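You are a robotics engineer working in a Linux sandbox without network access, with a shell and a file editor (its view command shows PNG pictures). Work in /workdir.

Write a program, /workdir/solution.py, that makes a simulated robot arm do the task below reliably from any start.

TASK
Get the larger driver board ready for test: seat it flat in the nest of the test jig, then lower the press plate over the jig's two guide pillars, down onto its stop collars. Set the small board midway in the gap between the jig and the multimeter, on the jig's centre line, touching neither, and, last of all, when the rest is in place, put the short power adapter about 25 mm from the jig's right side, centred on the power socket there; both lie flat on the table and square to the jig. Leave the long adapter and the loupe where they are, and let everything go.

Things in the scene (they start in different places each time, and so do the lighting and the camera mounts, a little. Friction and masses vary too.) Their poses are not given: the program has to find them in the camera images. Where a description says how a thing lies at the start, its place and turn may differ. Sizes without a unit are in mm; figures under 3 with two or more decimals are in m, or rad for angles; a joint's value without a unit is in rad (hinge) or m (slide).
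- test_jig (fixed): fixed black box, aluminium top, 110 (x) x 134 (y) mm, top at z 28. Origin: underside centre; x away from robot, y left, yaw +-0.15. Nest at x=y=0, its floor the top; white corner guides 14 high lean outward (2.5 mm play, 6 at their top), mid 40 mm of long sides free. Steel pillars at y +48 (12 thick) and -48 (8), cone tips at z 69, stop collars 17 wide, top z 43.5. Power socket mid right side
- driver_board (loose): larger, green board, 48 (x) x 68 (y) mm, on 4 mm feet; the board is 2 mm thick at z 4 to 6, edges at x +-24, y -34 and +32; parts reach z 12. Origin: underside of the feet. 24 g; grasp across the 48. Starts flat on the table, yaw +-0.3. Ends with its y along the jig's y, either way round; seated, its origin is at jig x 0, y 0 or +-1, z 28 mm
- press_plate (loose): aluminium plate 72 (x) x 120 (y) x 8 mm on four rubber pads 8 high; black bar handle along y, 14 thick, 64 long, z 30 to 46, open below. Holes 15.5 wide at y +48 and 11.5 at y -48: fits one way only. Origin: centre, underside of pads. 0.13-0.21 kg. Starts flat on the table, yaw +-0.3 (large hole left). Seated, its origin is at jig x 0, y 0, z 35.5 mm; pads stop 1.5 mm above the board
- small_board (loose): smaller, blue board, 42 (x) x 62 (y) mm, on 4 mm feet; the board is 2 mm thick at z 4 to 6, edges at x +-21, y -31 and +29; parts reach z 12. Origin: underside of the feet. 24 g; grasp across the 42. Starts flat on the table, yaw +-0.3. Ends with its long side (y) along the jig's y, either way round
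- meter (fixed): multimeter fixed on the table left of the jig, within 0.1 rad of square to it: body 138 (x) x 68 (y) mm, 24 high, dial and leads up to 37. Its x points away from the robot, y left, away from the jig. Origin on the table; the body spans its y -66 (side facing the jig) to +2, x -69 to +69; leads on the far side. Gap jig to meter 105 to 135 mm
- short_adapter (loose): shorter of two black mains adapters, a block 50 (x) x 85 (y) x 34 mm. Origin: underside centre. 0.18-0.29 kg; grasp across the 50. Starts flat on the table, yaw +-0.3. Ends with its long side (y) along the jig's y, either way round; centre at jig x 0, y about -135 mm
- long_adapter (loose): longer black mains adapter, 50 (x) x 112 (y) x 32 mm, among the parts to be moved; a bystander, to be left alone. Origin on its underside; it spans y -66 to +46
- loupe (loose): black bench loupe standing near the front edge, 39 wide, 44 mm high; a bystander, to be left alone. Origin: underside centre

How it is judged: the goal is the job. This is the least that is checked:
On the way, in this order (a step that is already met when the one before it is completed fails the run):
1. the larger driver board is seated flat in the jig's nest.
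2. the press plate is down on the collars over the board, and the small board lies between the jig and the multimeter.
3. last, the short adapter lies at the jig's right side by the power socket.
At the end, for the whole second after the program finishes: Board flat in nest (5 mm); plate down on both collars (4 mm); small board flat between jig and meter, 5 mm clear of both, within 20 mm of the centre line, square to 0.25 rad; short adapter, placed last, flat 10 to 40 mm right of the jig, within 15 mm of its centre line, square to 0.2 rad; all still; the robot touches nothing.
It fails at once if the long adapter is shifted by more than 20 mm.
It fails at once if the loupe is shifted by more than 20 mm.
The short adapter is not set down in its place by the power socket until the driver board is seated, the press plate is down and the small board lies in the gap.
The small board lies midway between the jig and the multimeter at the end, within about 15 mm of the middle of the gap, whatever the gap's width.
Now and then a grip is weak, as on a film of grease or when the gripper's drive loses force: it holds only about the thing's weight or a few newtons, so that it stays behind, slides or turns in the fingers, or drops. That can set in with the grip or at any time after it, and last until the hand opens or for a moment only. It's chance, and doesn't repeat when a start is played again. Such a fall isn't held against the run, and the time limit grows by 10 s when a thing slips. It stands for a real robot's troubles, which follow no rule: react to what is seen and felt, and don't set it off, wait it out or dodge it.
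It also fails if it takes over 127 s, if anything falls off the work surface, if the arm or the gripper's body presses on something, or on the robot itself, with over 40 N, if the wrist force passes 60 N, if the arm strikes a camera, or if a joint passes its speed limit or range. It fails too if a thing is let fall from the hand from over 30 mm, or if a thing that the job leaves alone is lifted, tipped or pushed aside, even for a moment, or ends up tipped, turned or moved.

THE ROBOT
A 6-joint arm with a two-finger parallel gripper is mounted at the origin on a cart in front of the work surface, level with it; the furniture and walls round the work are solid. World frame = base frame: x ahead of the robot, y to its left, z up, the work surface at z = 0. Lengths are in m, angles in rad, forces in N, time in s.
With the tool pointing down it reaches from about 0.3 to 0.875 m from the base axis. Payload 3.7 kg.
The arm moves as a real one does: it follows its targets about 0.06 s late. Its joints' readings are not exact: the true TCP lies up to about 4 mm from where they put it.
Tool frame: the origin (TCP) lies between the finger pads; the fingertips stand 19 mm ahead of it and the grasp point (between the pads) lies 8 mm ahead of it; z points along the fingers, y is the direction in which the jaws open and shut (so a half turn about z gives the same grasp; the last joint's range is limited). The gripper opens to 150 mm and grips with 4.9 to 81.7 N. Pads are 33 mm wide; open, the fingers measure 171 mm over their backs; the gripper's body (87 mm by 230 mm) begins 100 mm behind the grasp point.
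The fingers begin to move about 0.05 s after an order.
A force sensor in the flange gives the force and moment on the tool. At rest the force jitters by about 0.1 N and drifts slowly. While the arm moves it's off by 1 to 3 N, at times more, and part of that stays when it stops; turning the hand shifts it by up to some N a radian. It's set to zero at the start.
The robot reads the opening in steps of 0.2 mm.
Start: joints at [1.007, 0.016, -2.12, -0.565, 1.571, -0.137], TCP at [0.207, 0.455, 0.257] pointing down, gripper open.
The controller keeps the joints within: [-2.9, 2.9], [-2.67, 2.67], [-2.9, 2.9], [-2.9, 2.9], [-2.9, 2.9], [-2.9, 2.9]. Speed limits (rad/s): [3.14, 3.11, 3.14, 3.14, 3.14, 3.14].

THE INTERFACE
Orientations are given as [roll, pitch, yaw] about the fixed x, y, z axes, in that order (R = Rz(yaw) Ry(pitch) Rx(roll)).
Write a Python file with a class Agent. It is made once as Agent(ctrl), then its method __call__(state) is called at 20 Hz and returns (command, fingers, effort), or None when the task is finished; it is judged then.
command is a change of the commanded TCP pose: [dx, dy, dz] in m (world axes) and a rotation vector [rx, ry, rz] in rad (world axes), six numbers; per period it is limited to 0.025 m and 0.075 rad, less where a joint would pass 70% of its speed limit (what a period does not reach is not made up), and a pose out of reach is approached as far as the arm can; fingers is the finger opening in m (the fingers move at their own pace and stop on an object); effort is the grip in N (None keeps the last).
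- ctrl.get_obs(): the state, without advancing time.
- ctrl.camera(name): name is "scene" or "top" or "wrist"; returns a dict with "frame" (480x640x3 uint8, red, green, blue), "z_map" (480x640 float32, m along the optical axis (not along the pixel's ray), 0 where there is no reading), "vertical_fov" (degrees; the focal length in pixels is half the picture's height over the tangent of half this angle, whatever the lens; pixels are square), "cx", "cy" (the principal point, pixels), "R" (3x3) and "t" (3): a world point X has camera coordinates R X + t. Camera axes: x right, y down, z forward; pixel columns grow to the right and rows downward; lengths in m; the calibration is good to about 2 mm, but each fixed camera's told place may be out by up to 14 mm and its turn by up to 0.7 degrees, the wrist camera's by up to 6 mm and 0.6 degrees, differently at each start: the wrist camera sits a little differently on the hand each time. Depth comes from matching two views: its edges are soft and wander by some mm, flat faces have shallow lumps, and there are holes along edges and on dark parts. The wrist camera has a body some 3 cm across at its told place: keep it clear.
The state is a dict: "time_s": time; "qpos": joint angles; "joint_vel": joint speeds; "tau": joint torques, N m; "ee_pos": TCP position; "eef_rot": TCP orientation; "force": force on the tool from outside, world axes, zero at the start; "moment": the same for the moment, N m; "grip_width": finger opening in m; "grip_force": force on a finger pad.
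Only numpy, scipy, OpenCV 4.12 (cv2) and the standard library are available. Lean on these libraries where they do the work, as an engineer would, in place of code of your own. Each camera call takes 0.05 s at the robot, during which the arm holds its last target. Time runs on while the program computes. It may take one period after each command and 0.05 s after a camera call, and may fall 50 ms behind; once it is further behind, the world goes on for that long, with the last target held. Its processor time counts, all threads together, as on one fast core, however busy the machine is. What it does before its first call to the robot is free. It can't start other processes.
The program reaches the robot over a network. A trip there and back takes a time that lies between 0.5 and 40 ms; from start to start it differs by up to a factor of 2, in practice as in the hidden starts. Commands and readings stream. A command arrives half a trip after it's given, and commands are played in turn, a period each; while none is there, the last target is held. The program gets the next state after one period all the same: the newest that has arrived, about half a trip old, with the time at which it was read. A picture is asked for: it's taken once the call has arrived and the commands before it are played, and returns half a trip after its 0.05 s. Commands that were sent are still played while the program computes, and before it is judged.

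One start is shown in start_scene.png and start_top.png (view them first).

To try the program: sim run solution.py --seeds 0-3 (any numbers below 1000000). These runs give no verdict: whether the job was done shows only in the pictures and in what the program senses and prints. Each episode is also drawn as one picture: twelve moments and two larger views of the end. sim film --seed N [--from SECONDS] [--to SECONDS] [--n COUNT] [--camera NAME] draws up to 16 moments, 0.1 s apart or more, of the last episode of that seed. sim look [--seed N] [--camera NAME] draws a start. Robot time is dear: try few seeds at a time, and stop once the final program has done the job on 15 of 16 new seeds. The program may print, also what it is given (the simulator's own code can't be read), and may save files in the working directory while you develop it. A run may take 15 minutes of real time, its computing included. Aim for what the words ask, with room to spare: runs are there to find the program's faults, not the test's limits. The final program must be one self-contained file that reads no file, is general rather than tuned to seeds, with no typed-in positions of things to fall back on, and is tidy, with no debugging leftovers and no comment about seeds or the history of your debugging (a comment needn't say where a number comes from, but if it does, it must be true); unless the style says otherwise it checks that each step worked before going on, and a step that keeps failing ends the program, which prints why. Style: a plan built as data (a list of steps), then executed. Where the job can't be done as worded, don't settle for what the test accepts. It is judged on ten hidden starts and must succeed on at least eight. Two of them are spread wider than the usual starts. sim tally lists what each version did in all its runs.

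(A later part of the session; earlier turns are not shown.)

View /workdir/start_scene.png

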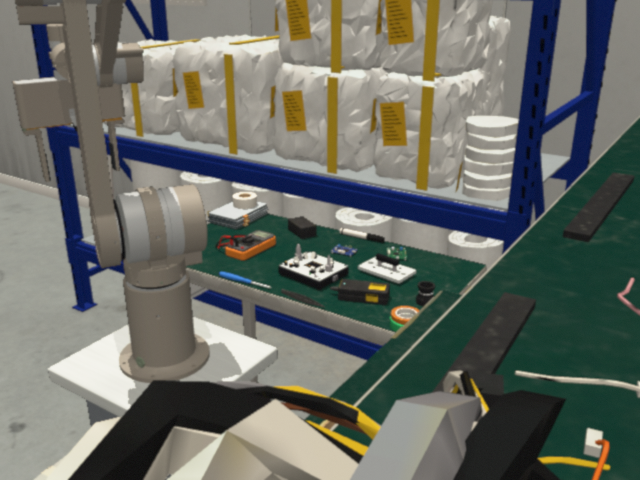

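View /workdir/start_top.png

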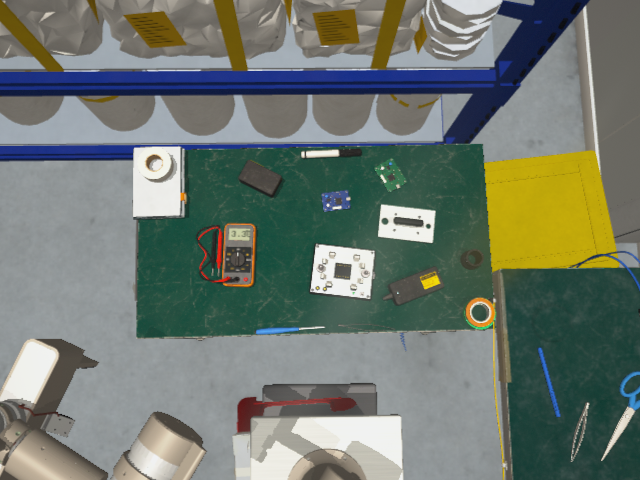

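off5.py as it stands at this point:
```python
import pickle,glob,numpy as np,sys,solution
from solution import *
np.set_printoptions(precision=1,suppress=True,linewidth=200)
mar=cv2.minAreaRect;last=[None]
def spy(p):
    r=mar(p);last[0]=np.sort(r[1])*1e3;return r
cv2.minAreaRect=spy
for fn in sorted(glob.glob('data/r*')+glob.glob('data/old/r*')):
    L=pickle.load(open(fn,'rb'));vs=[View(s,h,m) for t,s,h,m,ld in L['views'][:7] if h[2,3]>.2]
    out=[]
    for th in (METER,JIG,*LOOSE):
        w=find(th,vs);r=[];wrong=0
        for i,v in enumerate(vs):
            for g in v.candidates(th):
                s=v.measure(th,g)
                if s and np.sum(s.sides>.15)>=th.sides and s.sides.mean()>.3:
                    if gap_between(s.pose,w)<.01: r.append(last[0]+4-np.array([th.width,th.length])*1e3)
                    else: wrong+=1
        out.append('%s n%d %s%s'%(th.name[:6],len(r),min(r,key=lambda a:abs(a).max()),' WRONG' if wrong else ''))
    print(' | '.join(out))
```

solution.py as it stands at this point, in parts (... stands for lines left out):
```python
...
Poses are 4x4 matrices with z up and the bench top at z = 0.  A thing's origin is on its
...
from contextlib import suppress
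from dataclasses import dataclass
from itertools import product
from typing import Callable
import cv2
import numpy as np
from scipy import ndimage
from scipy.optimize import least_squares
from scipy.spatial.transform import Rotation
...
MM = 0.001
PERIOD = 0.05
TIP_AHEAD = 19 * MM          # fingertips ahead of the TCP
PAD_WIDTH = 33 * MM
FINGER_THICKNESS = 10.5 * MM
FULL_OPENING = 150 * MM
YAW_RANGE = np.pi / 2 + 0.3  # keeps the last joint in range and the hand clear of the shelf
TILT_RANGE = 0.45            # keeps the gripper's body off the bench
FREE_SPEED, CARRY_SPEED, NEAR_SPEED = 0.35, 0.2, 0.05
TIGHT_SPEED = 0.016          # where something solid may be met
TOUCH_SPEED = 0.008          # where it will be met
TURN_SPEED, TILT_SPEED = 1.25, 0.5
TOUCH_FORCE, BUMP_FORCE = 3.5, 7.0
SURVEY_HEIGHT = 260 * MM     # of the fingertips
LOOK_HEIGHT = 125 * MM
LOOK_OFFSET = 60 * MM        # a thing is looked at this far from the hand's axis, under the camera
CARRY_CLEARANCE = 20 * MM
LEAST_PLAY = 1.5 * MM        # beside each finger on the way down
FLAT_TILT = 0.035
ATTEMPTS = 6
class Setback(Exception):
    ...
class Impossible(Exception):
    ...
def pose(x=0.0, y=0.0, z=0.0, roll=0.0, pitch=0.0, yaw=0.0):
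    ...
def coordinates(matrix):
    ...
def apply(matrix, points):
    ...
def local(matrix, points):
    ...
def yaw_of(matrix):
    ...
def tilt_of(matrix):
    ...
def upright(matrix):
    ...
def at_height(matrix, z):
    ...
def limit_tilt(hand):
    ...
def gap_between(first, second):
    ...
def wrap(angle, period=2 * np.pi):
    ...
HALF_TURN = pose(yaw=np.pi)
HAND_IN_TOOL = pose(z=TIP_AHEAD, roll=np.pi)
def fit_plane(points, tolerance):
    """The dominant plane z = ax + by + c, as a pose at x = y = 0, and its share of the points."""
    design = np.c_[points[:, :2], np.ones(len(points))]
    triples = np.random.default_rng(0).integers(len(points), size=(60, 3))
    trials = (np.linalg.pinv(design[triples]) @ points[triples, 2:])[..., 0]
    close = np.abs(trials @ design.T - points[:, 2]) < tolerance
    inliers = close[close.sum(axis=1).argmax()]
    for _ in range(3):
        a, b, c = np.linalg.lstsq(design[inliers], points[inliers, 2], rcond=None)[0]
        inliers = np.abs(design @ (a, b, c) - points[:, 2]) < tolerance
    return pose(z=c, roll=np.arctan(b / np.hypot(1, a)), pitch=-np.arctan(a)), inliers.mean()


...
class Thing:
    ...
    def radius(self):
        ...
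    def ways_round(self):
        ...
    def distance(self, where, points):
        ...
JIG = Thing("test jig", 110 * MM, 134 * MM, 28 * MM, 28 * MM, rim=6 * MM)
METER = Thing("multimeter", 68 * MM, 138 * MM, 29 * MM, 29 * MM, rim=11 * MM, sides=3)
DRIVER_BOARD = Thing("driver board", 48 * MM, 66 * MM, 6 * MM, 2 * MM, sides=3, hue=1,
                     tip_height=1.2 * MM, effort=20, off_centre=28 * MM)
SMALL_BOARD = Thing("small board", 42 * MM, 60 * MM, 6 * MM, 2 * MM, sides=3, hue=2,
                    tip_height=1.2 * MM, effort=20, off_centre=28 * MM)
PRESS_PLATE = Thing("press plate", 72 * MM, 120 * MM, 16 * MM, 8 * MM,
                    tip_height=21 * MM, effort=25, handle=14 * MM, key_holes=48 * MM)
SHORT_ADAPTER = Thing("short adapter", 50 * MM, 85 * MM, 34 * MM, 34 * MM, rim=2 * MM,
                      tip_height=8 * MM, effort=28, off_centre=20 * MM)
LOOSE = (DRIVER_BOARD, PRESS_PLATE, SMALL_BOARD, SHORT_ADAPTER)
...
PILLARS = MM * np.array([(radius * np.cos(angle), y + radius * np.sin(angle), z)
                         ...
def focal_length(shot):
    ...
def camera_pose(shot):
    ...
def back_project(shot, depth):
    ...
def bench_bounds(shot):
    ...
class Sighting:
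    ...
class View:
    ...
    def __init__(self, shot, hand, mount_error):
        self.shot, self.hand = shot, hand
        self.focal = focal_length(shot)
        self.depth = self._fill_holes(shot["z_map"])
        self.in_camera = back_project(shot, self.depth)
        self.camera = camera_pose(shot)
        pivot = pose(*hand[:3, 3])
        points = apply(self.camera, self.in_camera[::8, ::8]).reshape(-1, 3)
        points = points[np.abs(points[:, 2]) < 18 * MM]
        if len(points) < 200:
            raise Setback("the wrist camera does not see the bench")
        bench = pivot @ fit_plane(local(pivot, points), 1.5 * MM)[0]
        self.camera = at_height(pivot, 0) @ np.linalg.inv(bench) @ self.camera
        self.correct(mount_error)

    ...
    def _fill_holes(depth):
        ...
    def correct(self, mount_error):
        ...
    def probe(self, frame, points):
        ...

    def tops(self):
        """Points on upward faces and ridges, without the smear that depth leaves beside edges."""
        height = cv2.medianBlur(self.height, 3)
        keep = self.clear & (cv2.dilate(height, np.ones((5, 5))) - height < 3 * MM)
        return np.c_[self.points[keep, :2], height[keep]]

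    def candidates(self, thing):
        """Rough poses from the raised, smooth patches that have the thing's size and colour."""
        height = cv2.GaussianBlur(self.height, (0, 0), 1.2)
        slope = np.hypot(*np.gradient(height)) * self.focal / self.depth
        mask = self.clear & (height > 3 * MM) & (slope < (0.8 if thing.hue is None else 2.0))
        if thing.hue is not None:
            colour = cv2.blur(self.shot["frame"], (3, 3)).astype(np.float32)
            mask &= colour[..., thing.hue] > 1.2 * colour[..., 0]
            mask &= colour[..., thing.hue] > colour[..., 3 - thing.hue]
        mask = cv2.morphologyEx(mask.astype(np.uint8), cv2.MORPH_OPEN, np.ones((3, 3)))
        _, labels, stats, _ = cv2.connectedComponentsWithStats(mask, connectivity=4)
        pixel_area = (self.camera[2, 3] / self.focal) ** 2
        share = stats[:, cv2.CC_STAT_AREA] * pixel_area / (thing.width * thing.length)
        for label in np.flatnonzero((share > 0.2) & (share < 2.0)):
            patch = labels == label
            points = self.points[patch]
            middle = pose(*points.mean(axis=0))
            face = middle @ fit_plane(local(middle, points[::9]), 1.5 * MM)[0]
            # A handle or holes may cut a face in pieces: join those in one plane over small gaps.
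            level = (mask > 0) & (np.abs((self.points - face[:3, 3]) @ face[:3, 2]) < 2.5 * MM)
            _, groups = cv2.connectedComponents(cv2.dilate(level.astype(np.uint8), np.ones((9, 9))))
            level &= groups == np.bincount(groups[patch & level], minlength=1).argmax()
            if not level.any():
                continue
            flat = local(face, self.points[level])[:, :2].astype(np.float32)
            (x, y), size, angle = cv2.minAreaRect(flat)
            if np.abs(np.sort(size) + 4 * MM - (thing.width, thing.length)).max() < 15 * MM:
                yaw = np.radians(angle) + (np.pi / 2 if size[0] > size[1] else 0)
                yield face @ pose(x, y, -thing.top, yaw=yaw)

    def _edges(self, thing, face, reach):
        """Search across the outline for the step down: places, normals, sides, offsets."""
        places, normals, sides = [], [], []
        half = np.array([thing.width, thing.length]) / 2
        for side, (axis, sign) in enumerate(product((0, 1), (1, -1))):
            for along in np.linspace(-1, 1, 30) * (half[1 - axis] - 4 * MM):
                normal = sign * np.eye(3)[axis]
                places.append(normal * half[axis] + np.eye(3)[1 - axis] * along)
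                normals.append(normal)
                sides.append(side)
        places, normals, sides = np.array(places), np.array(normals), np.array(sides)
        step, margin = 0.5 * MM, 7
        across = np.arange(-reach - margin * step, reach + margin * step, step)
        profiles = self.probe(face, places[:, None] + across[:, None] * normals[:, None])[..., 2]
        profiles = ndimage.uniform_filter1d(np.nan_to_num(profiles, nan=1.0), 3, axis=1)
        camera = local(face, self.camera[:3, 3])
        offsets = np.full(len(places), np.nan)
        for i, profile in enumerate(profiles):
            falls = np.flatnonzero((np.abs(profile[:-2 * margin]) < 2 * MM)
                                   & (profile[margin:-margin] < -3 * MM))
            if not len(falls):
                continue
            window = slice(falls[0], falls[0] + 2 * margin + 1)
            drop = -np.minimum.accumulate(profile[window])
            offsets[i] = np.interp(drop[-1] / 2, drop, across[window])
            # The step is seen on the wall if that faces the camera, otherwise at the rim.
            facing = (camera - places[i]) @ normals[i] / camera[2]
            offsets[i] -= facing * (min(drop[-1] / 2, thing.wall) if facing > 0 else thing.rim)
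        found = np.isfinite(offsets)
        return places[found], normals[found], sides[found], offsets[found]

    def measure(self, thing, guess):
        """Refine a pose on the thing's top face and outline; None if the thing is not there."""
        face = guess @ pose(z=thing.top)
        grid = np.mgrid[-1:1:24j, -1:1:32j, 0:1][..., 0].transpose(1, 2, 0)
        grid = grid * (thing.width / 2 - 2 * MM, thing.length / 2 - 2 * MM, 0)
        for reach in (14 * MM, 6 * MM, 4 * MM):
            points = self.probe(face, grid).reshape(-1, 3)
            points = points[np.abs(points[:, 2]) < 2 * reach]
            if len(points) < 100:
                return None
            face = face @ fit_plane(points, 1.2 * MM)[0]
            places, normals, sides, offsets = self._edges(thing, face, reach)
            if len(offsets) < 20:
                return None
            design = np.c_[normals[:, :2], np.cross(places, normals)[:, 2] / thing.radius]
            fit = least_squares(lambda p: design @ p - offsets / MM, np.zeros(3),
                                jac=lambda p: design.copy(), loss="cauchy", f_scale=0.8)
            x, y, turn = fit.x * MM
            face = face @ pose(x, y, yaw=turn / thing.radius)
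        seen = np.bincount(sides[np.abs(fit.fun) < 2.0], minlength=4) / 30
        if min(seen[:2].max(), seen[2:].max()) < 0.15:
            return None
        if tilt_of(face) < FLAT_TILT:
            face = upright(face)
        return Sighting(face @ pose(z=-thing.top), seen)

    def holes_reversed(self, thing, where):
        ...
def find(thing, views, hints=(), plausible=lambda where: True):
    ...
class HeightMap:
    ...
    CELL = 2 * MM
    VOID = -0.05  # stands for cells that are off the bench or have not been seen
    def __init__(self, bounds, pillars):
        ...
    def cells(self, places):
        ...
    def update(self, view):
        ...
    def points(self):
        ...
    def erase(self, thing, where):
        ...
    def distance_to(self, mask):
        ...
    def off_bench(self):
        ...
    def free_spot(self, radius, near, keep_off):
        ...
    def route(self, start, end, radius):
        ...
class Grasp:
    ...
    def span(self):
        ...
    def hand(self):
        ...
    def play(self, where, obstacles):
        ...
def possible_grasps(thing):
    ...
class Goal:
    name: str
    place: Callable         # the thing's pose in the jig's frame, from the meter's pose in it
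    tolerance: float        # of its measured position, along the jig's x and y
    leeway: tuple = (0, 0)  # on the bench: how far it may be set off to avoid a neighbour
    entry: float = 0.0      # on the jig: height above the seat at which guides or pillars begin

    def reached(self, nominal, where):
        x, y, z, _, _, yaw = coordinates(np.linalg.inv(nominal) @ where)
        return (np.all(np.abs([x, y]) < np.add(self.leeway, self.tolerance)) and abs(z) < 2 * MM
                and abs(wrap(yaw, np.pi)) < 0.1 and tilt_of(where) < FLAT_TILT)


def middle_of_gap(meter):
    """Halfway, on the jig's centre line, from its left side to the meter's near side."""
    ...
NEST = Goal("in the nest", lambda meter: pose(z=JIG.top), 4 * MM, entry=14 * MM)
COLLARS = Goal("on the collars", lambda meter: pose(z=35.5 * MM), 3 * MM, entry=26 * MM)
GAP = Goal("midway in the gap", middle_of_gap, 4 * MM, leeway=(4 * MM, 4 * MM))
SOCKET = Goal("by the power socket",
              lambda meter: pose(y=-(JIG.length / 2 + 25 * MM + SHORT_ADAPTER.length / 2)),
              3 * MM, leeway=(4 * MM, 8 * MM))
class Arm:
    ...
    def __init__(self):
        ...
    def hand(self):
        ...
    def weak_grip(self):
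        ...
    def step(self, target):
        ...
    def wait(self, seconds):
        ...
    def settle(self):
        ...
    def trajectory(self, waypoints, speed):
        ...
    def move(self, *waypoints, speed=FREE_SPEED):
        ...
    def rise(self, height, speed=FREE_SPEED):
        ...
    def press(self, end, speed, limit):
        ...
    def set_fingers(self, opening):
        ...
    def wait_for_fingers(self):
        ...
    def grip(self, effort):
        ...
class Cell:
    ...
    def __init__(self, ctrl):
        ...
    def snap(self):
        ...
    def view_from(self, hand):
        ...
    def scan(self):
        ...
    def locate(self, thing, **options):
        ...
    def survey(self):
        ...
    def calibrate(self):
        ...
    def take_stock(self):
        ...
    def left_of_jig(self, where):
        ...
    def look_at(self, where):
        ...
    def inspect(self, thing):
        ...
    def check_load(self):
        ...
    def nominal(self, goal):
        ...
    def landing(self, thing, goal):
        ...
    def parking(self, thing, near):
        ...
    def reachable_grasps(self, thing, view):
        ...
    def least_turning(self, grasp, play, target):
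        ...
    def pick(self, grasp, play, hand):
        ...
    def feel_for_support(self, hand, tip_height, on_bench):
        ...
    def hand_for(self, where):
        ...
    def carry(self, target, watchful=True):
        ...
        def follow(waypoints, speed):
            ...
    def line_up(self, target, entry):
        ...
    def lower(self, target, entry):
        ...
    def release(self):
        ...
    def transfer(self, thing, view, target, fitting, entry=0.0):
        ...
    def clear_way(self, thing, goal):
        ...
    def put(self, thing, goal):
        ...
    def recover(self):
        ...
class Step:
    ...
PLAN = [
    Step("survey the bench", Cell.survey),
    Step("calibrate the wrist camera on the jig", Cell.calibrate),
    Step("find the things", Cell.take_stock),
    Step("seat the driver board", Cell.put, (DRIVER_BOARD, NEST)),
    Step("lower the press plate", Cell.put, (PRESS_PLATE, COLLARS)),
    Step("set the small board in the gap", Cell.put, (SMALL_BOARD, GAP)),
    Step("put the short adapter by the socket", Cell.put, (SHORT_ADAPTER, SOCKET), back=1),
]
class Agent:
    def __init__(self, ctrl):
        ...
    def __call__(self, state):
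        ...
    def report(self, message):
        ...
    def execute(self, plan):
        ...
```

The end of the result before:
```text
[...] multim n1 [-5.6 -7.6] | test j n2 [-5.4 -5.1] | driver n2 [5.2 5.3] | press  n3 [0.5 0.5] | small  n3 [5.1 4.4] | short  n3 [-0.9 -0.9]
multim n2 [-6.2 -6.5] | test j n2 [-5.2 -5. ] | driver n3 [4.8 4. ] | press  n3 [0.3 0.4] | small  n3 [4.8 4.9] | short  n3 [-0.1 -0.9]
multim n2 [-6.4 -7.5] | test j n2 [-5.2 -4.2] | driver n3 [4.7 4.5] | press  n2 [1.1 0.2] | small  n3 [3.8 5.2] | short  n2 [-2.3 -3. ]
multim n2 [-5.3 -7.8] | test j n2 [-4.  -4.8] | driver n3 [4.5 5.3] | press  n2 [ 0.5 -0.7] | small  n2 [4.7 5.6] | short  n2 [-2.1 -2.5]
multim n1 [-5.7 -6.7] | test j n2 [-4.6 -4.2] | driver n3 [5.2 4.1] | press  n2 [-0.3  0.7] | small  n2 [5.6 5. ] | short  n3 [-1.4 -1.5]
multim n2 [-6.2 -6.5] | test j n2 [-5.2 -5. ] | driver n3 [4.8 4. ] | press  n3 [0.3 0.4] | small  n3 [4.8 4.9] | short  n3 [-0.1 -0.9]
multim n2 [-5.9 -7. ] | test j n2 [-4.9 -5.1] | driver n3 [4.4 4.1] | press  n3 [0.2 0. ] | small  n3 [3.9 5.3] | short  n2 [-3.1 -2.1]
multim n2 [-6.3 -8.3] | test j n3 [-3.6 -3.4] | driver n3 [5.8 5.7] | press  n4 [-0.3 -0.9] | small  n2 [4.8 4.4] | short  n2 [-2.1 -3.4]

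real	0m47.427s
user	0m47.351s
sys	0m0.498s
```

```bash
cd /workdir; python3 - <<'E'
s=open('solution.py').read()
def block(a,b,new):
    global s
    i=s.index(a);j=s.index(b,i);s=s[:i]+new+s[j:]
block('    def candidates(','    def _edges','''    def _smooth_patches(self, thing):
        """Mask of what is raised, smooth and, for a board, of the right colour."""
        height = cv2.GaussianBlur(self.height, (0, 0), 1.2)
        slope = np.hypot(*np.gradient(height)) * self.focal / self.depth
        mask = self.clear & (height > 3 * MM) & (slope < (0.8 if thing.hue is None else 2.0))
        if thing.hue is not None:
            colour = cv2.blur(self.shot["frame"], (3, 3)).astype(np.float32)
            mask &= colour[..., thing.hue] > 1.2 * colour[..., 0]
            mask &= colour[..., thing.hue] > colour[..., 3 - thing.hue]
        return cv2.morphologyEx(mask.astype(np.uint8), cv2.MORPH_OPEN, np.ones((3, 3)))

    def _rectangle(self, thing, face, pixels):
        """The thing's pose if the pixels, in the plane of face, span about its size; else None."""
        flat = local(face, self.points[pixels])[:, :2].astype(np.float32)
        (x, y), size, angle = cv2.minAreaRect(flat)
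        if np.abs(np.sort(size) + 4 * MM - (thing.width, thing.length)).max() > 15 * MM:
            return None
        yaw = np.radians(angle) + (np.pi / 2 if size[0] > size[1] else 0)
        return face @ pose(x, y, -thing.top, yaw=yaw)

    def candidates(self, thing):
        """Rough poses from the patches that have the thing's size."""
        mask = self._smooth_patches(thing)
        _, labels, stats, _ = cv2.connectedComponentsWithStats(mask, connectivity=4)
        pixel_area = (self.camera[2, 3] / self.focal) ** 2
        share = stats[:, cv2.CC_STAT_AREA] * pixel_area / (thing.width * thing.length)
        for label in np.flatnonzero((share > 0.2) & (share < 2.0)):
            patch = labels == label
            middle = pose(*self.points[patch].mean(axis=0))
            face = middle @ fit_plane(local(middle, self.points[patch][::9]), 1.5 * MM)[0]
            level = (mask > 0) & (np.abs((self.points - face[:3, 3]) @ face[:3, 2]) < 2.5 * MM)
            patch &= level
            if not patch.any():
                continue
            guess = self._rectangle(thing, face, patch)
            if guess is None:
                # A handle or holes may cut a face in pieces: join them over small gaps.
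                groups = ndimage.label(cv2.dilate(level.astype(np.uint8), np.ones((9, 9))))[0]
                guess = self._rectangle(thing, face, level & (groups == groups[patch][0]))
            if guess is not None:
                yield guess

''')
s=s.replace('''as a pose at x = y = 0, and its share of the points."""''','''as a pose at x = y = 0."""''').replace(', inliers.mean()\n','\n').replace('1.5 * MM)[0]','1.5 * MM)').replace('1.2 * MM)[0]','1.2 * MM)')
open('solution.py','w').write(s)
E
python3 off5.py | awk '{print}' | cut -c1-170 | tail -5; awk 'length>100{print FILENAME": "FNR}' solution.py; sed -n '1,150p' solution.py; sed -n '/^class Cell/,$p' solution.py
```

```text
multim n2 [-5.3 -7.8] | test j n2 [-4.  -4.8] | driver n3 [4.4 5.3] | press  n2 [ 0.5 -0.7] | small  n2 [4.7 5.6] | short  n2 [-2.1 -2.5]
multim n1 [-5.7 -6.7] | test j n2 [-4.6 -4.2] | driver n3 [5.2 4.1] | press  n2 [-0.3  0.7] | small  n2 [5.6 5. ] | short  n3 [-1.4 -1.5]
multim n2 [-6.2 -6.5] | test j n2 [-4.6 -5.4] | driver n3 [4.8 4. ] | press  n3 [0.3 0.4] | small  n3 [4.8 4.9] | short  n3 [-0.1 -0.9]
multim n2 [-5.9 -7. ] | test j n2 [-4.9 -5.1] | driver n3 [4.4 4.1] | press  n3 [0.2 0. ] | small  n3 [3.9 5.3] | short  n2 [-3.1 -2.1]
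multim n2 [-6.3 -8.3] | test j n3 [-3.6 -3.4] | driver n3 [5.8 5.7] | press  n4 [-0.3 -0.9] | small  n2 [4.8 4.4] | short  n2 [-2.1 -3.4]
solution.py: 883
"""Load a test jig: driver board, press plate, small board and, last, the short adapter.

The job is the list PLAN at the end of the file; Agent runs it step by step.  All things are
measured in the wrist camera's depth picture as rectangles of known size, on the bench, in the
hand and again once they are set down.  Motions are generators that yield one command a period.

Poses are 4x4 matrices with z up and the bench top at z = 0.  A thing's origin is on its
underside, below the middle of its top face, with y along its length.  The hand's origin is
between the fingertips, with x towards the wrist camera and the jaws along y.
"""
from contextlib import suppress
from dataclasses import dataclass
from itertools import product
from typing import Callable

import cv2
import numpy as np
from scipy import ndimage
from scipy.optimize import least_squares
from scipy.spatial.transform import Rotation

cv2.setNumThreads(1)

MM = 0.001
PERIOD = 0.05

TIP_AHEAD = 19 * MM          # fingertips ahead of the TCP
PAD_WIDTH = 33 * MM
FINGER_THICKNESS = 10.5 * MM
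FULL_OPENING = 150 * MM
YAW_RANGE = np.pi / 2 + 0.3  # keeps the last joint in range and the hand clear of the shelf
TILT_RANGE = 0.45            # keeps the gripper's body off the bench

FREE_SPEED, CARRY_SPEED, NEAR_SPEED = 0.35, 0.2, 0.05
TIGHT_SPEED = 0.016          # where something solid may be met
TOUCH_SPEED = 0.008          # where it will be met
TURN_SPEED, TILT_SPEED = 1.25, 0.5
TOUCH_FORCE, BUMP_FORCE = 3.5, 7.0

SURVEY_HEIGHT = 260 * MM     # of the fingertips
LOOK_HEIGHT = 125 * MM
LOOK_OFFSET = 60 * MM        # a thing is looked at this far from the hand's axis, under the camera
CARRY_CLEARANCE = 20 * MM
LEAST_PLAY = 1.5 * MM        # beside each finger on the way down
FLAT_TILT = 0.035
ATTEMPTS = 6


class Setback(Exception):
    """An attempt at a step failed; another one may work."""


class Impossible(Exception):
    """The job cannot be done as worded."""


# ---------------------------------------------------------------------------- geometry

def pose(x=0.0, y=0.0, z=0.0, roll=0.0, pitch=0.0, yaw=0.0):
    matrix = np.eye(4)
    matrix[:3, :3] = Rotation.from_euler("xyz", [roll, pitch, yaw]).as_matrix()
    matrix[:3, 3] = x, y, z
    return matrix


def coordinates(matrix):
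    """x, y, z, roll, pitch and yaw of a pose."""
    return np.r_[matrix[:3, 3], Rotation.from_matrix(matrix[:3, :3]).as_euler("xyz")]


def apply(matrix, points):
    return points @ matrix[:3, :3].T + matrix[:3, 3]


def local(matrix, points):
    return (points - matrix[:3, 3]) @ matrix[:3, :3]


def yaw_of(matrix):
    return np.arctan2(matrix[1, 0], matrix[0, 0])


def tilt_of(matrix):
    return np.arccos(min(matrix[2, 2], 1.0))


def upright(matrix):
    return pose(*matrix[:3, 3], yaw=yaw_of(matrix))


def at_height(matrix, z):
    return pose(z=z - matrix[2, 3]) @ matrix


def limit_tilt(hand):
    """The pose, turned towards upright about its origin as far as the hand needs."""
    excess = tilt_of(hand) - TILT_RANGE
    if excess <= 0:
        return hand
    axis = np.cross(hand[:3, 2], (0, 0, 1))
    turn = Rotation.from_rotvec(axis / np.linalg.norm(axis) * excess)
    limited = hand.copy()
    limited[:3, :3] = turn.as_matrix() @ hand[:3, :3]
    return limited


def gap_between(first, second):
    """Horizontal distance between the origins of two poses."""
    return np.linalg.norm(first[:2, 3] - second[:2, 3])


def wrap(angle, period=2 * np.pi):
    return (angle + period / 2) % period - period / 2


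HALF_TURN = pose(yaw=np.pi)
HAND_IN_TOOL = pose(z=TIP_AHEAD, roll=np.pi)


def fit_plane(points, tolerance):
    """The dominant plane z = ax + by + c, as a pose at x = y = 0."""
    design = np.c_[points[:, :2], np.ones(len(points))]
    triples = np.random.default_rng(0).integers(len(points), size=(60, 3))
    trials = (np.linalg.pinv(design[triples]) @ points[triples, 2:])[..., 0]
    close = np.abs(trials @ design.T - points[:, 2]) < tolerance
    inliers = close[close.sum(axis=1).argmax()]
    for _ in range(3):
        a, b, c = np.linalg.lstsq(design[inliers], points[inliers, 2], rcond=None)[0]
        inliers = np.abs(design @ (a, b, c) - points[:, 2]) < tolerance
    return pose(z=c, roll=np.arctan(b / np.hypot(1, a)), pitch=-np.arctan(a))


# ---------------------------------------------------------------------------- things

@dataclass(frozen=True)
class Thing:
    name: str
    width: float
    length: float
    top: float               # height of the top face
    wall: float              # depth of the side wall below it
    rim: float = 0.0         # depth at which a bevelled or stepped edge reaches the full size
    sides: int = 4           # how many sides of its outline must be seen to know it
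    hue: int = None          # dominant colour channel, for the boards
    tip_height: float = 0.0  # fingertips above the underside when it is held
    effort: float = 0.0
    off_centre: float = 0.0  # how far from its middle it may be held
    handle: float = 0.0      # thickness of the handle, if it is held by one
    key_holes: float = 0.0   # y of two unequal holes, the larger at +y, if it fits one way only

class Cell:
    """What is known about the bench, and the skills that the plan calls on."""

    def __init__(self, ctrl):
        self.ctrl, self.arm = ctrl, Arm()
        self.mount_error = np.zeros(2)
        self.bounds = self.map = None
        self.views = []
        self.poses = {}
        self.load = None  # the thing in the hand and its pose in the hand's frame
        self.failed_grasps = []
        self.level_doubt = 6 * MM  # of the fingertips' height, until they have felt the bench

    # -- looking

    def snap(self):
        yield from self.arm.settle()
        return View(self.ctrl.camera("wrist"), self.arm.hand, self.mount_error)

    def view_from(self, hand):
        yield from self.arm.rise(LOOK_HEIGHT - 10 * MM)
        self.arm.opening = FULL_OPENING
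        yield from self.arm.move(hand)
        yield from self.arm.set_fingers(FULL_OPENING)
        return (yield from self.snap())

    def scan(self):
        """Take overlapping views along the whole bench."""
        (near, right), (far, left) = self.bounds
        first, last = left - 0.165, right + 0.06
        self.views = []
        for y in np.linspace(first, last, int(np.ceil((first - last) / 0.14)) + 1):
            hand = pose((near + far) / 2, y, SURVEY_HEIGHT, yaw=np.pi / 2)
            self.views.append((yield from self.view_from(hand)))

    def locate(self, thing, **options):
        where = find(thing, self.views, **options)
        if where is None:
            raise Setback(f"the {thing.name} is nowhere to be seen lying face up")
        self.poses[thing] = where

    def survey(self):
        """Find the bench and the jig on it."""
        yield from self.arm.wait(PERIOD)
        if self.bounds is None:
            self.bounds = bench_bounds(self.ctrl.camera("top"))
        yield from self.scan()
        self.locate(JIG)

    def calibrate(self):
        """Measure the jig before and after a half turn of the hand: the mount's error reverses."""
        guess = self.poses[JIG]
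        guess = pose(*guess[:2, 3], yaw=wrap(yaw_of(guess), np.pi))
        seen, hands = [], []
        for turn in (np.pi / 2, -np.pi / 2):
            view = yield from self.view_from(guess @ pose(z=LOOK_HEIGHT, yaw=turn))
            sighting = view.measure(JIG, guess)
            if sighting is None or sighting.sides.min() < 0.4:
                raise Setback("the jig's outline is not clear from close by")
            seen.append(coordinates(sighting.pose))
            hands.append(view.hand[:2, :2])
        self.mount_error = np.linalg.solve(hands[0] - hands[1], (seen[1] - seen[0])[:2])
        x, y, _, _, _, yaw = np.mean(seen, axis=0)
        self.poses[JIG] = pose(x, y, yaw=yaw)
        for view in self.views:
            view.correct(self.mount_error)

    def take_stock(self):
        """Map the bench and find the meter and the loose things; look afresh on a second try."""
        if self.map is not None:
            yield from self.scan()
        self.map = HeightMap(self.bounds, apply(self.poses[JIG], PILLARS))
        for view in self.views:
            self.map.update(view)
        self.locate(METER, plausible=self.left_of_jig)
        for thing in LOOSE:
            self.locate(thing)

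    def left_of_jig(self, where):
        x, y, _ = local(self.poses[JIG], where[:3, 3])
        return abs(x) < JIG.width and y > JIG.length

    def look_at(self, where):
        """A close view, with the hand turned about as it will be to grasp."""
        yaws = [wrap(yaw_of(where) + turn) for turn in (np.pi / 2, -np.pi / 2)]
        yaw = min((yaw for yaw in yaws if abs(yaw) < YAW_RANGE),
                  key=lambda yaw: abs(yaw - yaw_of(self.arm.target)))
        hand = pose(*where[:2, 3], LOOK_HEIGHT, yaw=yaw) @ pose(x=-LOOK_OFFSET)
        view = yield from self.view_from(hand)
        self.map.update(view)
        return view

    def inspect(self, thing):
        """Measure a thing from close by, searching for it if it is not where it was last."""
        for _ in range(3):
            last = self.poses[thing]
            view = yield from self.look_at(last)
            where = find(thing, [view], [last])
            if where is None:
                yield from self.scan()
                for view in self.views:
                    self.map.update(view)
                self.locate(thing)
                continue
            if where[:2, 0] @ last[:2, 0] < 0:
                where = where @ HALF_TURN
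            if thing.key_holes and view.holes_reversed(thing, where):
                where = where @ HALF_TURN
            self.poses[thing] = where
            if gap_between(where, last) < 25 * MM:
                return view
        raise Setback(f"no clear view of the {thing.name}")

    def check_load(self):
        """Measure how the thing really sits in the hand."""
        thing, in_hand = self.load
        view = yield from self.snap()
        sighting = view.measure(thing, view.hand @ in_hand)
        if sighting is None:
            raise Setback("it is not where it should be in the fingers")
        self.load = thing, np.linalg.inv(view.hand) @ sighting.pose

    # -- choosing

    def nominal(self, goal):
        jig = self.poses[JIG]
        return jig @ goal.place(np.linalg.inv(jig) @ self.poses[METER])

    def landing(self, thing, goal):
        """The free place nearest to the goal and the grasps that fit there; None if blocked."""
        nominal, grasps = self.nominal(goal), possible_grasps(thing)
        if goal.entry:
            return nominal, grasps[:1]
        obstacles = self.map.points()[self.map.heights > 4 * MM]
        obstacles = obstacles[(thing.distance(self.poses[thing], obstacles) > 4 * MM)
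                              & (thing.distance(nominal, obstacles) < 50 * MM)]
        offsets = product(*(np.linspace(-most, most, 5) for most in goal.leeway))
        for offset in sorted(offsets, key=lambda offset: np.hypot(*offset)):
            target = nominal @ pose(*offset)
            if thing.distance(target, obstacles).min(initial=1.0) > 4 * MM:
                fitting = [g for g in grasps if g.play(target, obstacles).min() > 2 * MM]
                if fitting:
                    return target, fitting
        return None

    def parking(self, thing, near):
        """A bare place on the bench, clear of the goals, with room for the fingers."""
        goals = [self.nominal(goal)[:2, 3] for goal in (GAP, SOCKET)]
        spot = self.map.free_spot(thing.radius + 15 * MM, near[:2, 3], goals)
        return pose(*spot, yaw=yaw_of(near))

    def reachable_grasps(self, thing, view):
        """The grasps for which the fingers have room, in order of preference, with their play."""
        where, around = self.poses[thing], np.vstack([view.tops(), self.map.pillars])
        distance = thing.distance(where, around)
        around = around[(distance > 2.5 * MM) & (distance < 40 * MM)]
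        if tilt_of(where) > FLAT_TILT:
            # A leaning hand can also meet the sides below what is seen from above.
            around = np.vstack([around - (0, 0, depth * MM) for depth in range(0, 30, 6)])
        plays = {grasp: grasp.play(where, around) for grasp in possible_grasps(thing)}
        return {grasp: play for grasp, play in plays.items() if play.min() > LEAST_PLAY}

    def least_turning(self, grasp, play, target):
        """Of the equivalent ways round: the hand's pose for the pick and the thing's target."""
        where, options = self.poses[grasp.thing], []
        for flip, way in product((np.eye(4), HALF_TURN), grasp.thing.ways_round):
            hand = grasp.hand @ pose(y=(play[0] - play[1]) / 2) @ flip
            yaws = yaw_of(self.arm.target), yaw_of(where @ hand), yaw_of(target @ way @ hand)
            beyond = np.maximum(np.abs(yaws[1:]) - YAW_RANGE, 0).sum()
            options.append((np.abs(np.diff(yaws)).sum() + 100 * beyond, where @ hand, target @ way))
        _, hand, target = min(options, key=lambda option: option[0])
        return limit_tilt(hand), target

    # -- handling

    def pick(self, grasp, play, hand):
        """Grip a thing with the hand at the given pose and the fingers opened by their play."""
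        arm, thing = self.arm, grasp.thing
        where = self.poses[thing]
        on_bench = where[2, 3] < 2 * MM and tilt_of(where) < FLAT_TILT
        arm.opening = grasp.span + play.sum()
        hover = hand @ pose(z=55 * MM - thing.tip_height)
        yield from arm.move(at_height(hover, max(arm.target[2, 3], hover[2, 3])))
        yield from arm.set_fingers(arm.opening)
        yield from arm.move(hover, speed=CARRY_SPEED)
        yield from arm.settle()
        thin = thing.tip_height < self.level_doubt
        end = hand @ pose(z=self.level_doubt if thin else 0)
        speed = NEAR_SPEED if on_bench and play.min() > 4 * MM else TIGHT_SPEED
        if (yield from arm.press(end, speed, BUMP_FORCE)):
            if local(end, arm.hand[:3, 3])[2] > (2 * MM if thin else 12 * MM):
                raise Setback("the fingers met something on the way down")
        elif thin:
            yield from self.feel_for_support(hand, thing.tip_height, on_bench)
        yield from arm.grip(thing.effort)
        if abs(arm.held_width - grasp.span) > 4 * MM:
            raise Setback(f"the fingers closed to {arm.held_width / MM:.0f} mm")
        in_hand = np.linalg.inv(arm.hand) @ where
        in_hand[1, 3] = 0
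        self.load = thing, in_hand
        if on_bench:
            self.map.erase(thing, where)

    def feel_for_support(self, hand, tip_height, on_bench):
        """Touch what a thin thing lies on with the fingertips and back off to gripping height."""
        arm = self.arm
        depth = 8 * MM if on_bench else 2.5 * MM
        if not (yield from arm.press(hand @ pose(z=-depth), TOUCH_SPEED, TOUCH_FORCE)):
            if on_bench:
                raise Setback("the fingertips did not find the bench")
            return
        if on_bench:
            error = arm.hand[2, 3]
            arm.bench_level += error
            arm.target = pose(z=-error) @ arm.target
            self.level_doubt = 2.5 * MM
        yield from arm.step(arm.target @ pose(z=tip_height))

    def hand_for(self, where):
        """The hand's pose that brings the load to where."""
        return limit_tilt(where @ np.linalg.inv(self.load[1]))

    def carry(self, target, watchful=True):
        """Lift the load and bring it above the target; if watchful, give up on a weak grip."""
        arm, thing = self.arm, self.load[0]

        def follow(waypoints, speed):
            for hand in arm.trajectory(waypoints, speed):
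                if watchful and arm.weak_grip and gap_between(hand, target) > 50 * MM:
                    raise Setback("the grip has gone weak")
                yield from arm.step(hand)

        start = arm.target @ self.load[1]
        path = self.map.route(start[:2, 3], target[:2, 3], thing.radius + 8 * MM)
        lift = path[0, 2] - start[2, 3] + thing.radius * np.sin(tilt_of(start))
        if lift > 0:
            yield from follow([pose(z=lift) @ arm.target], CARRY_SPEED / 2)
        if watchful:
            gripped_at = self.load[1][2, 3]
            yield from self.check_load()
            if self.load[1][2, 3] < gripped_at - 5 * MM:
                raise Setback("it is sliding out of the fingers")
        turn = yaw_of(self.hand_for(target)) - yaw_of(arm.target)
        run = np.r_[0, np.linalg.norm(np.diff(path[:, :2], axis=0), axis=1).cumsum()] + 1e-9
        yield from follow([self.hand_for(pose(*point, yaw=yaw_of(target) - turn * (1 - share)))
                           for point, share in zip(path, run / run[-1])], CARRY_SPEED)

    def line_up(self, target, entry):
        """Bring the load square above the target, by looking at it in the hand."""
        arm = self.arm
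        for _ in range(3):
            yield from self.check_load()
            height = max((arm.hand @ self.load[1])[2, 3], target[2, 3] + entry + 10 * MM)
            hand = self.hand_for(at_height(target, height))
            if tilt_of(hand) > 0.8 * TILT_RANGE or abs(yaw_of(hand)) > YAW_RANGE + 0.3:
                raise Setback("it has turned too far in the fingers")
            error = coordinates(np.linalg.inv(arm.hand) @ hand)
            yield from arm.move(hand, speed=NEAR_SPEED)
            if np.linalg.norm(error[:3]) < 2.5 * MM and np.linalg.norm(error[3:]) < 0.04:
                return
        raise Setback("it keeps moving in the fingers")

    def lower(self, target, entry):
        """Lower the load until it bears on something; returns its height above the target."""
        arm, seat = self.arm, self.hand_for(target)
        stages = [(entry + 3 * MM, NEAR_SPEED, BUMP_FORCE), (3 * MM, TIGHT_SPEED, BUMP_FORCE),
                  (-3 * MM, TOUCH_SPEED, TOUCH_FORCE)]
        for height, speed, limit in stages:
            end = pose(z=height) @ seat
            if arm.target[2, 3] > end[2, 3] + 0.5 * MM and (yield from arm.press(end, speed, limit)):
                break
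        return arm.hand[2, 3] - seat[2, 3]

    def release(self):
        arm, (thing, in_hand) = self.arm, self.load
        self.poses[thing] = arm.hand @ in_hand
        self.load = None
        yield from arm.set_fingers(arm.state["grip_width"] + 6 * MM)
        yield from arm.move(arm.target @ pose(z=30 * MM), speed=CARRY_SPEED / 2)

    def transfer(self, thing, view, target, fitting, entry=0.0):
        """Move an inspected thing to the target; park it if no fitting grasp can be reached."""
        reachable = self.reachable_grasps(thing, view)
        if not reachable:
            raise Setback(f"there is no room for the fingers beside the {thing.name}")
        grasp = min(reachable, key=lambda g: self.failed_grasps.count(g) + 1.5 * (g not in fitting))
        if grasp not in fitting:
            target, entry = self.parking(thing, self.poses[thing]), 0.0
        hand, target = self.least_turning(grasp, reachable[grasp], target)
        try:
            yield from self.pick(grasp, reachable[grasp], hand)
        except Setback:
            self.failed_grasps.append(grasp)
            raise
        yield from self.carry(target)
        for _ in range(2):
            yield from self.line_up(target, entry)
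            hover = self.arm.target
            short = yield from self.lower(target, entry)
            if short < 4 * MM:
                yield from self.release()
                return
            yield from self.arm.move(hover, speed=NEAR_SPEED)
        raise Setback(f"it meets something {short / MM:.0f} mm above its seat")

    def clear_way(self, thing, goal):
        """Park the short adapter if it lies at a blocked goal, and look whether that is free."""
        nominal, adapter = self.nominal(goal), SHORT_ADAPTER
        if thing != adapter and gap_between(self.poses[adapter], nominal) < 110 * MM:
            view = yield from self.inspect(adapter)
            spot = self.parking(adapter, self.poses[adapter])
            yield from self.transfer(adapter, view, spot, possible_grasps(adapter))
            yield from self.inspect(adapter)
        yield from self.look_at(nominal)
        if self.landing(thing, goal) is None:
            raise Impossible(f"the {thing.name} does not fit {goal.name}: "
                             "something that must be left alone is in the way")

    def put(self, thing, goal):
        """Bring a thing to its goal, until it is seen to be there."""
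        for moves_left in (3, 2, 1, 0):
            view = yield from self.inspect(thing)
            if goal.reached(self.nominal(goal), self.poses[thing]):
                return
            if not moves_left:
                raise Setback(f"it is not properly {goal.name}")
            landing = self.landing(thing, goal)
            if landing is None:
                yield from self.clear_way(thing, goal)
            else:
                yield from self.transfer(thing, view, *landing, goal.entry)

    def recover(self):
        """After a setback: set down whatever is still held, and end with the hand free."""
        arm = self.arm
        arm.held_width = None
        yield from arm.wait_for_fingers()
        if self.load and arm.state["grip_width"] > 1.5 * MM:
            with suppress(Setback):
                yield from self.check_load()
            thing, in_hand = self.load
            origin, here = self.poses[thing], upright(arm.hand @ in_hand)
            if gap_between(origin, here) < 8 * MM or here[2, 3] < 3 * MM:
                target = at_height(here, min(origin[2, 3], here[2, 3]))
            else:
                target = self.parking(thing, here)
                yield from self.carry(target, watchful=False)
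            yield from self.lower(target, entry=30 * MM)
            yield from self.release()
        elif self.load:
            thing, in_hand = self.load
            self.poses[thing] = at_height(upright(arm.hand @ in_hand), 0)
            self.load = None
        elif arm.opening == 0:
            yield from arm.set_fingers(arm.state["grip_width"] + 6 * MM)
        yield from arm.rise(LOOK_HEIGHT, CARRY_SPEED)


# ---------------------------------------------------------------------------- the job

@dataclass(frozen=True)
class Step:
    name: str
    skill: Callable
    arguments: tuple = ()
    back: int = 0  # earlier steps to confirm after a setback, as a fall may have undone them


PLAN = [
    Step("survey the bench", Cell.survey),
    Step("calibrate the wrist camera on the jig", Cell.calibrate),
    Step("find the things", Cell.take_stock),
    Step("seat the driver board", Cell.put, (DRIVER_BOARD, NEST)),
    Step("lower the press plate", Cell.put, (PRESS_PLATE, COLLARS)),
    Step("set the small board in the gap", Cell.put, (SMALL_BOARD, GAP)),
    Step("put the short adapter by the socket", Cell.put, (SHORT_ADAPTER, SOCKET), back=1),
]


class Agent:
    def __init__(self, ctrl):
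        self.cell = Cell(ctrl)
        self.commands = self.execute(PLAN)

    def __call__(self, state):
        arm = self.cell.arm
        arm.state = state
        if arm.target is None:
            arm.target = arm.hand
        return next(self.commands, None)

    def report(self, message):
        print(f"{self.cell.arm.state['time_s']:6.1f} s  {message}")

    def execute(self, plan):
        """Run the steps in turn, recovering and trying again after a setback."""
        index, failures = 0, [0] * len(plan)
        while index < len(plan):
            step = plan[index]
            try:
                yield from step.skill(self.cell, *step.arguments)
            except Impossible as reason:
                self.report(f"stopped, the job cannot be done as worded: {reason}")
                return
            except Setback as setback:
                self.report(f"{step.name}: {setback}")
                yield from self.cell.recover()
                failures[index] += 1
                if failures[index] == ATTEMPTS:
                    self.report(f"stopped, '{step.name}' failed {ATTEMPTS} times: {setback}")
                    return
                index -= step.back
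            else:
                self.report(f"{step.name}: done")
                index += 1
        self.report("the job is done")
```

```bash
cd /workdir; python3 - <<'E'
s=open('solution.py').read()
def rep(a,b):
    global s
    assert s.count(a)==1,(s.count(a),a)
    s=s.replace(a,b)
def block(a,b,new):
    global s
    i=s.index(a);j=s.index(b,i);s=s[:i]+new+s[j:]
rep('''        yield from self.arm.wait(PERIOD)
        if self.bounds''','''        if self.bounds''')
rep('if local(end, arm.hand[:3, 3])[2] > (2 * MM if thin else 12 * MM):','if thin or local(end, arm.hand[:3, 3])[2] > 12 * MM:')
rep('''            if arm.target[2, 3] > end[2, 3] + 0.5 * MM and (yield from arm.press(end, speed, limit)):
''','''            ahead = arm.target[2, 3] > end[2, 3] + 0.5 * MM
            if ahead and (yield from arm.press(end, speed, limit)):
''')
rep('''        """Bring a thing to its goal, until it is seen to be there."""
''','''        """Move a thing until it is seen to be at its goal; returns a remark on how exactly."""
''')
rep('''            if goal.reached(self.nominal(goal), self.poses[thing]):
                return
''','''            offset = np.linalg.inv(self.nominal(goal)) @ self.poses[thing]
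            if goal.reached(offset):
                x, y, z = offset[:3, 3] / MM
                return (f"off by x {x:.1f}, y {y:.1f}, z {z:.1f} mm "
                        f"and {wrap(yaw_of(offset), np.pi):.3f} rad")
''')
rep('''    def reached(self, nominal, where):
        x, y, z, _, _, yaw = coordinates(np.linalg.inv(nominal) @ where)
''','''    def reached(self, offset):
        """Whether a thing with this pose in the goal's frame is in place."""
        x, y, z, _, _, yaw = coordinates(offset)
''')
rep('and tilt_of(where) < FLAT_TILT)\n','and tilt_of(offset) < FLAT_TILT)\n')
block('    def recover(self):','\n\n# ---------------------------------------------------------------------------- the job','''    def set_down(self):
        """Set a badly held load down where it came from if it is still there, else close by."""
        with suppress(Setback):
            yield from self.check_load()
        thing, in_hand = self.load
        origin, here = self.poses[thing], upright(self.arm.hand @ in_hand)
        if gap_between(origin, here) < 8 * MM or here[2, 3] < 3 * MM:
            target = at_height(here, min(origin[2, 3], here[2, 3]))
        else:
            target = self.parking(thing, here)
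            yield from self.carry(target, watchful=False)
        yield from self.lower(target, entry=30 * MM)
        yield from self.release()

    def recover(self):
        """After a setback: free the hand, lift it clear and map the place where the load is."""
        arm, load = self.arm, self.load
        arm.held_width = None
        yield from arm.wait_for_fingers()
        if load is None:
            if arm.opening == 0:
                yield from arm.set_fingers(arm.state["grip_width"] + 6 * MM)
            yield from arm.rise(LOOK_HEIGHT, CARRY_SPEED)
            return
        thing, in_hand = load
        if arm.state["grip_width"] > 1.5 * MM:
            yield from self.set_down()
        else:
            self.poses[thing], self.load = at_height(upright(arm.hand @ in_hand), 0), None
        with suppress(Setback):
            yield from self.look_at(self.poses[thing])
''')
rep('''                yield from step.skill(''','''                remark = yield from step.skill(''')
rep('''self.report(f"{step.name}: done")''','''self.report(f"{step.name}: done" + (f", {remark}" if remark else ""))''')
open('solution.py','w').write(s)
E
awk 'length>100{print FNR}' solution.py; sim run solution.py --seeds 100-105 | grep -v -E "survey the bench: done|calibrate.*done|find the things: done"
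```

```text
seed 100: ran (69.42 s, 1.07 s of it while the program computed)
  peaks (forces smoothed over 0.04 s; joint_speed as a share of its limit): {'wrist_N': 18.24, 'joint_speed': 0.5}
  printed:
      25.4 s  seat the driver board: done, off by x -0.3, y 0.7, z -0.2 mm and 0.025 rad
      40.0 s  lower the press plate: done, off by x 0.6, y 0.9, z 0.0 mm and 0.002 rad
      56.0 s  set the small board in the gap: done, off by x 0.1, y -0.4, z -0.1 mm and -0.009 rad
      68.1 s  put the short adapter by the socket: done, off by x -0.5, y 0.9, z -0.0 mm and -0.002 rad
      68.1 s  the job is done
seed 101: ran (68.3 s, 1.01 s of it while the program computed)
  peaks (forces smoothed over 0.04 s; joint_speed as a share of its limit): {'wrist_N': 16.33, 'joint_speed': 0.45}
  printed:
      25.9 s  seat the driver board: done, off by x 0.3, y -0.5, z -0.2 mm and 0.011 rad
      40.7 s  lower the press plate: done, off by x 0.3, y 0.5, z 0.1 mm and 0.001 rad
      55.6 s  set the small board in the gap: done, off by x 0.2, y -0.5, z -0.1 mm and 0.008 rad
      67.0 s  put the short adapter by the socket: done, off by x -0.0, y -0.5, z 0.0 mm and 0.001 rad
      67.0 s  the job is done
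seed 102: ran (69.18 s, 1.2 s of it while the program computed)
  peaks (forces smoothed over 0.04 s; joint_speed as a share of its limit): {'wrist_N': 17.82, 'joint_speed': 0.52}
  printed:
      26.1 s  seat the driver board: done, off by x -0.2, y 0.0, z -0.2 mm and 0.014 rad
      40.5 s  lower the press plate: done, off by x 0.0, y 0.6, z -0.0 mm and 0.005 rad
      56.3 s  set the small board in the gap: done, off by x -0.6, y 0.2, z -0.2 mm and 0.008 rad
      67.8 s  put the short adapter by the socket: done, off by x -0.6, y 0.2, z -0.0 mm and 0.005 rad
      67.8 s  the job is done
seed 103: ran (56.13 s, 1.25 s of it while the program computed)
  peaks (forces smoothed over 0.04 s; joint_speed as a share of its limit): {'wrist_N': 17.25, 'joint_speed': 0.51}
  printed:
      24.7 s  seat the driver board: done, off by x -0.1, y 0.6, z -0.2 mm and -0.011 rad
      39.1 s  lower the press plate: done, off by x 0.7, y -0.1, z 0.1 mm and 0.001 rad
      52.3 s  set the small board in the gap: done, off by x -0.9, y 0.5, z -0.3 mm and 0.010 rad
      54.8 s  stopped, the job cannot be done as worded: the short adapter does not fit by the power socket: something that must be left alone is in the way
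seed 104: ran (70.39 s, 1.4 s of it while the program computed)
  peaks (forces smoothed over 0.04 s; joint_speed as a share of its limit): {'wrist_N': 13.06, 'joint_speed': 0.52}
  printed:
      29.5 s  seat the driver board: done, off by x 0.8, y -0.1, z -0.1 mm and -0.010 rad
      43.5 s  lower the press plate: done, off by x 0.8, y 0.4, z 0.1 mm and -0.011 rad
      56.6 s  set the small board in the gap: done, off by x -0.6, y -0.2, z -0.1 mm and -0.007 rad
      69.0 s  put the short adapter by the socket: done, off by x 0.8, y 0.6, z 0.1 mm and 0.004 rad
      69.0 s  the job is done
seed 105: ran (68.21 s, 1.18 s of it while the program computed)
  peaks (forces smoothed over 0.04 s; joint_speed as a share of its limit): {'wrist_N': 12.67, 'joint_speed': 0.52}
  printed:
      28.2 s  seat the driver board: done, off by x -0.3, y -0.5, z -0.1 mm and -0.007 rad
      42.4 s  lower the press plate: done, off by x -0.3, y -0.3, z 0.1 mm and 0.001 rad
      55.5 s  set the small board in the gap: done, off by x 0.0, y -0.5, z -0.1 mm and 0.000 rad
      66.9 s  put the short adapter by the socket: done, off by x 0.2, y 0.3, z 0.1 mm and 0.012 rad
      66.9 s  the job is done
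seed 100 drawn, picture: /workdir/pics/film_30_100.png
seed 101 drawn, picture: /workdir/pics/film_30_101.png
seed 102 drawn, picture: /workdir/pics/film_30_102.png
seed 103 drawn, picture: /workdir/pics/film_30_103.png
seed 104 drawn, picture: /workdir/pics/film_30_104.png
seed 105 drawn, picture: /workdir/pics/film_30_105.png
6 run
```

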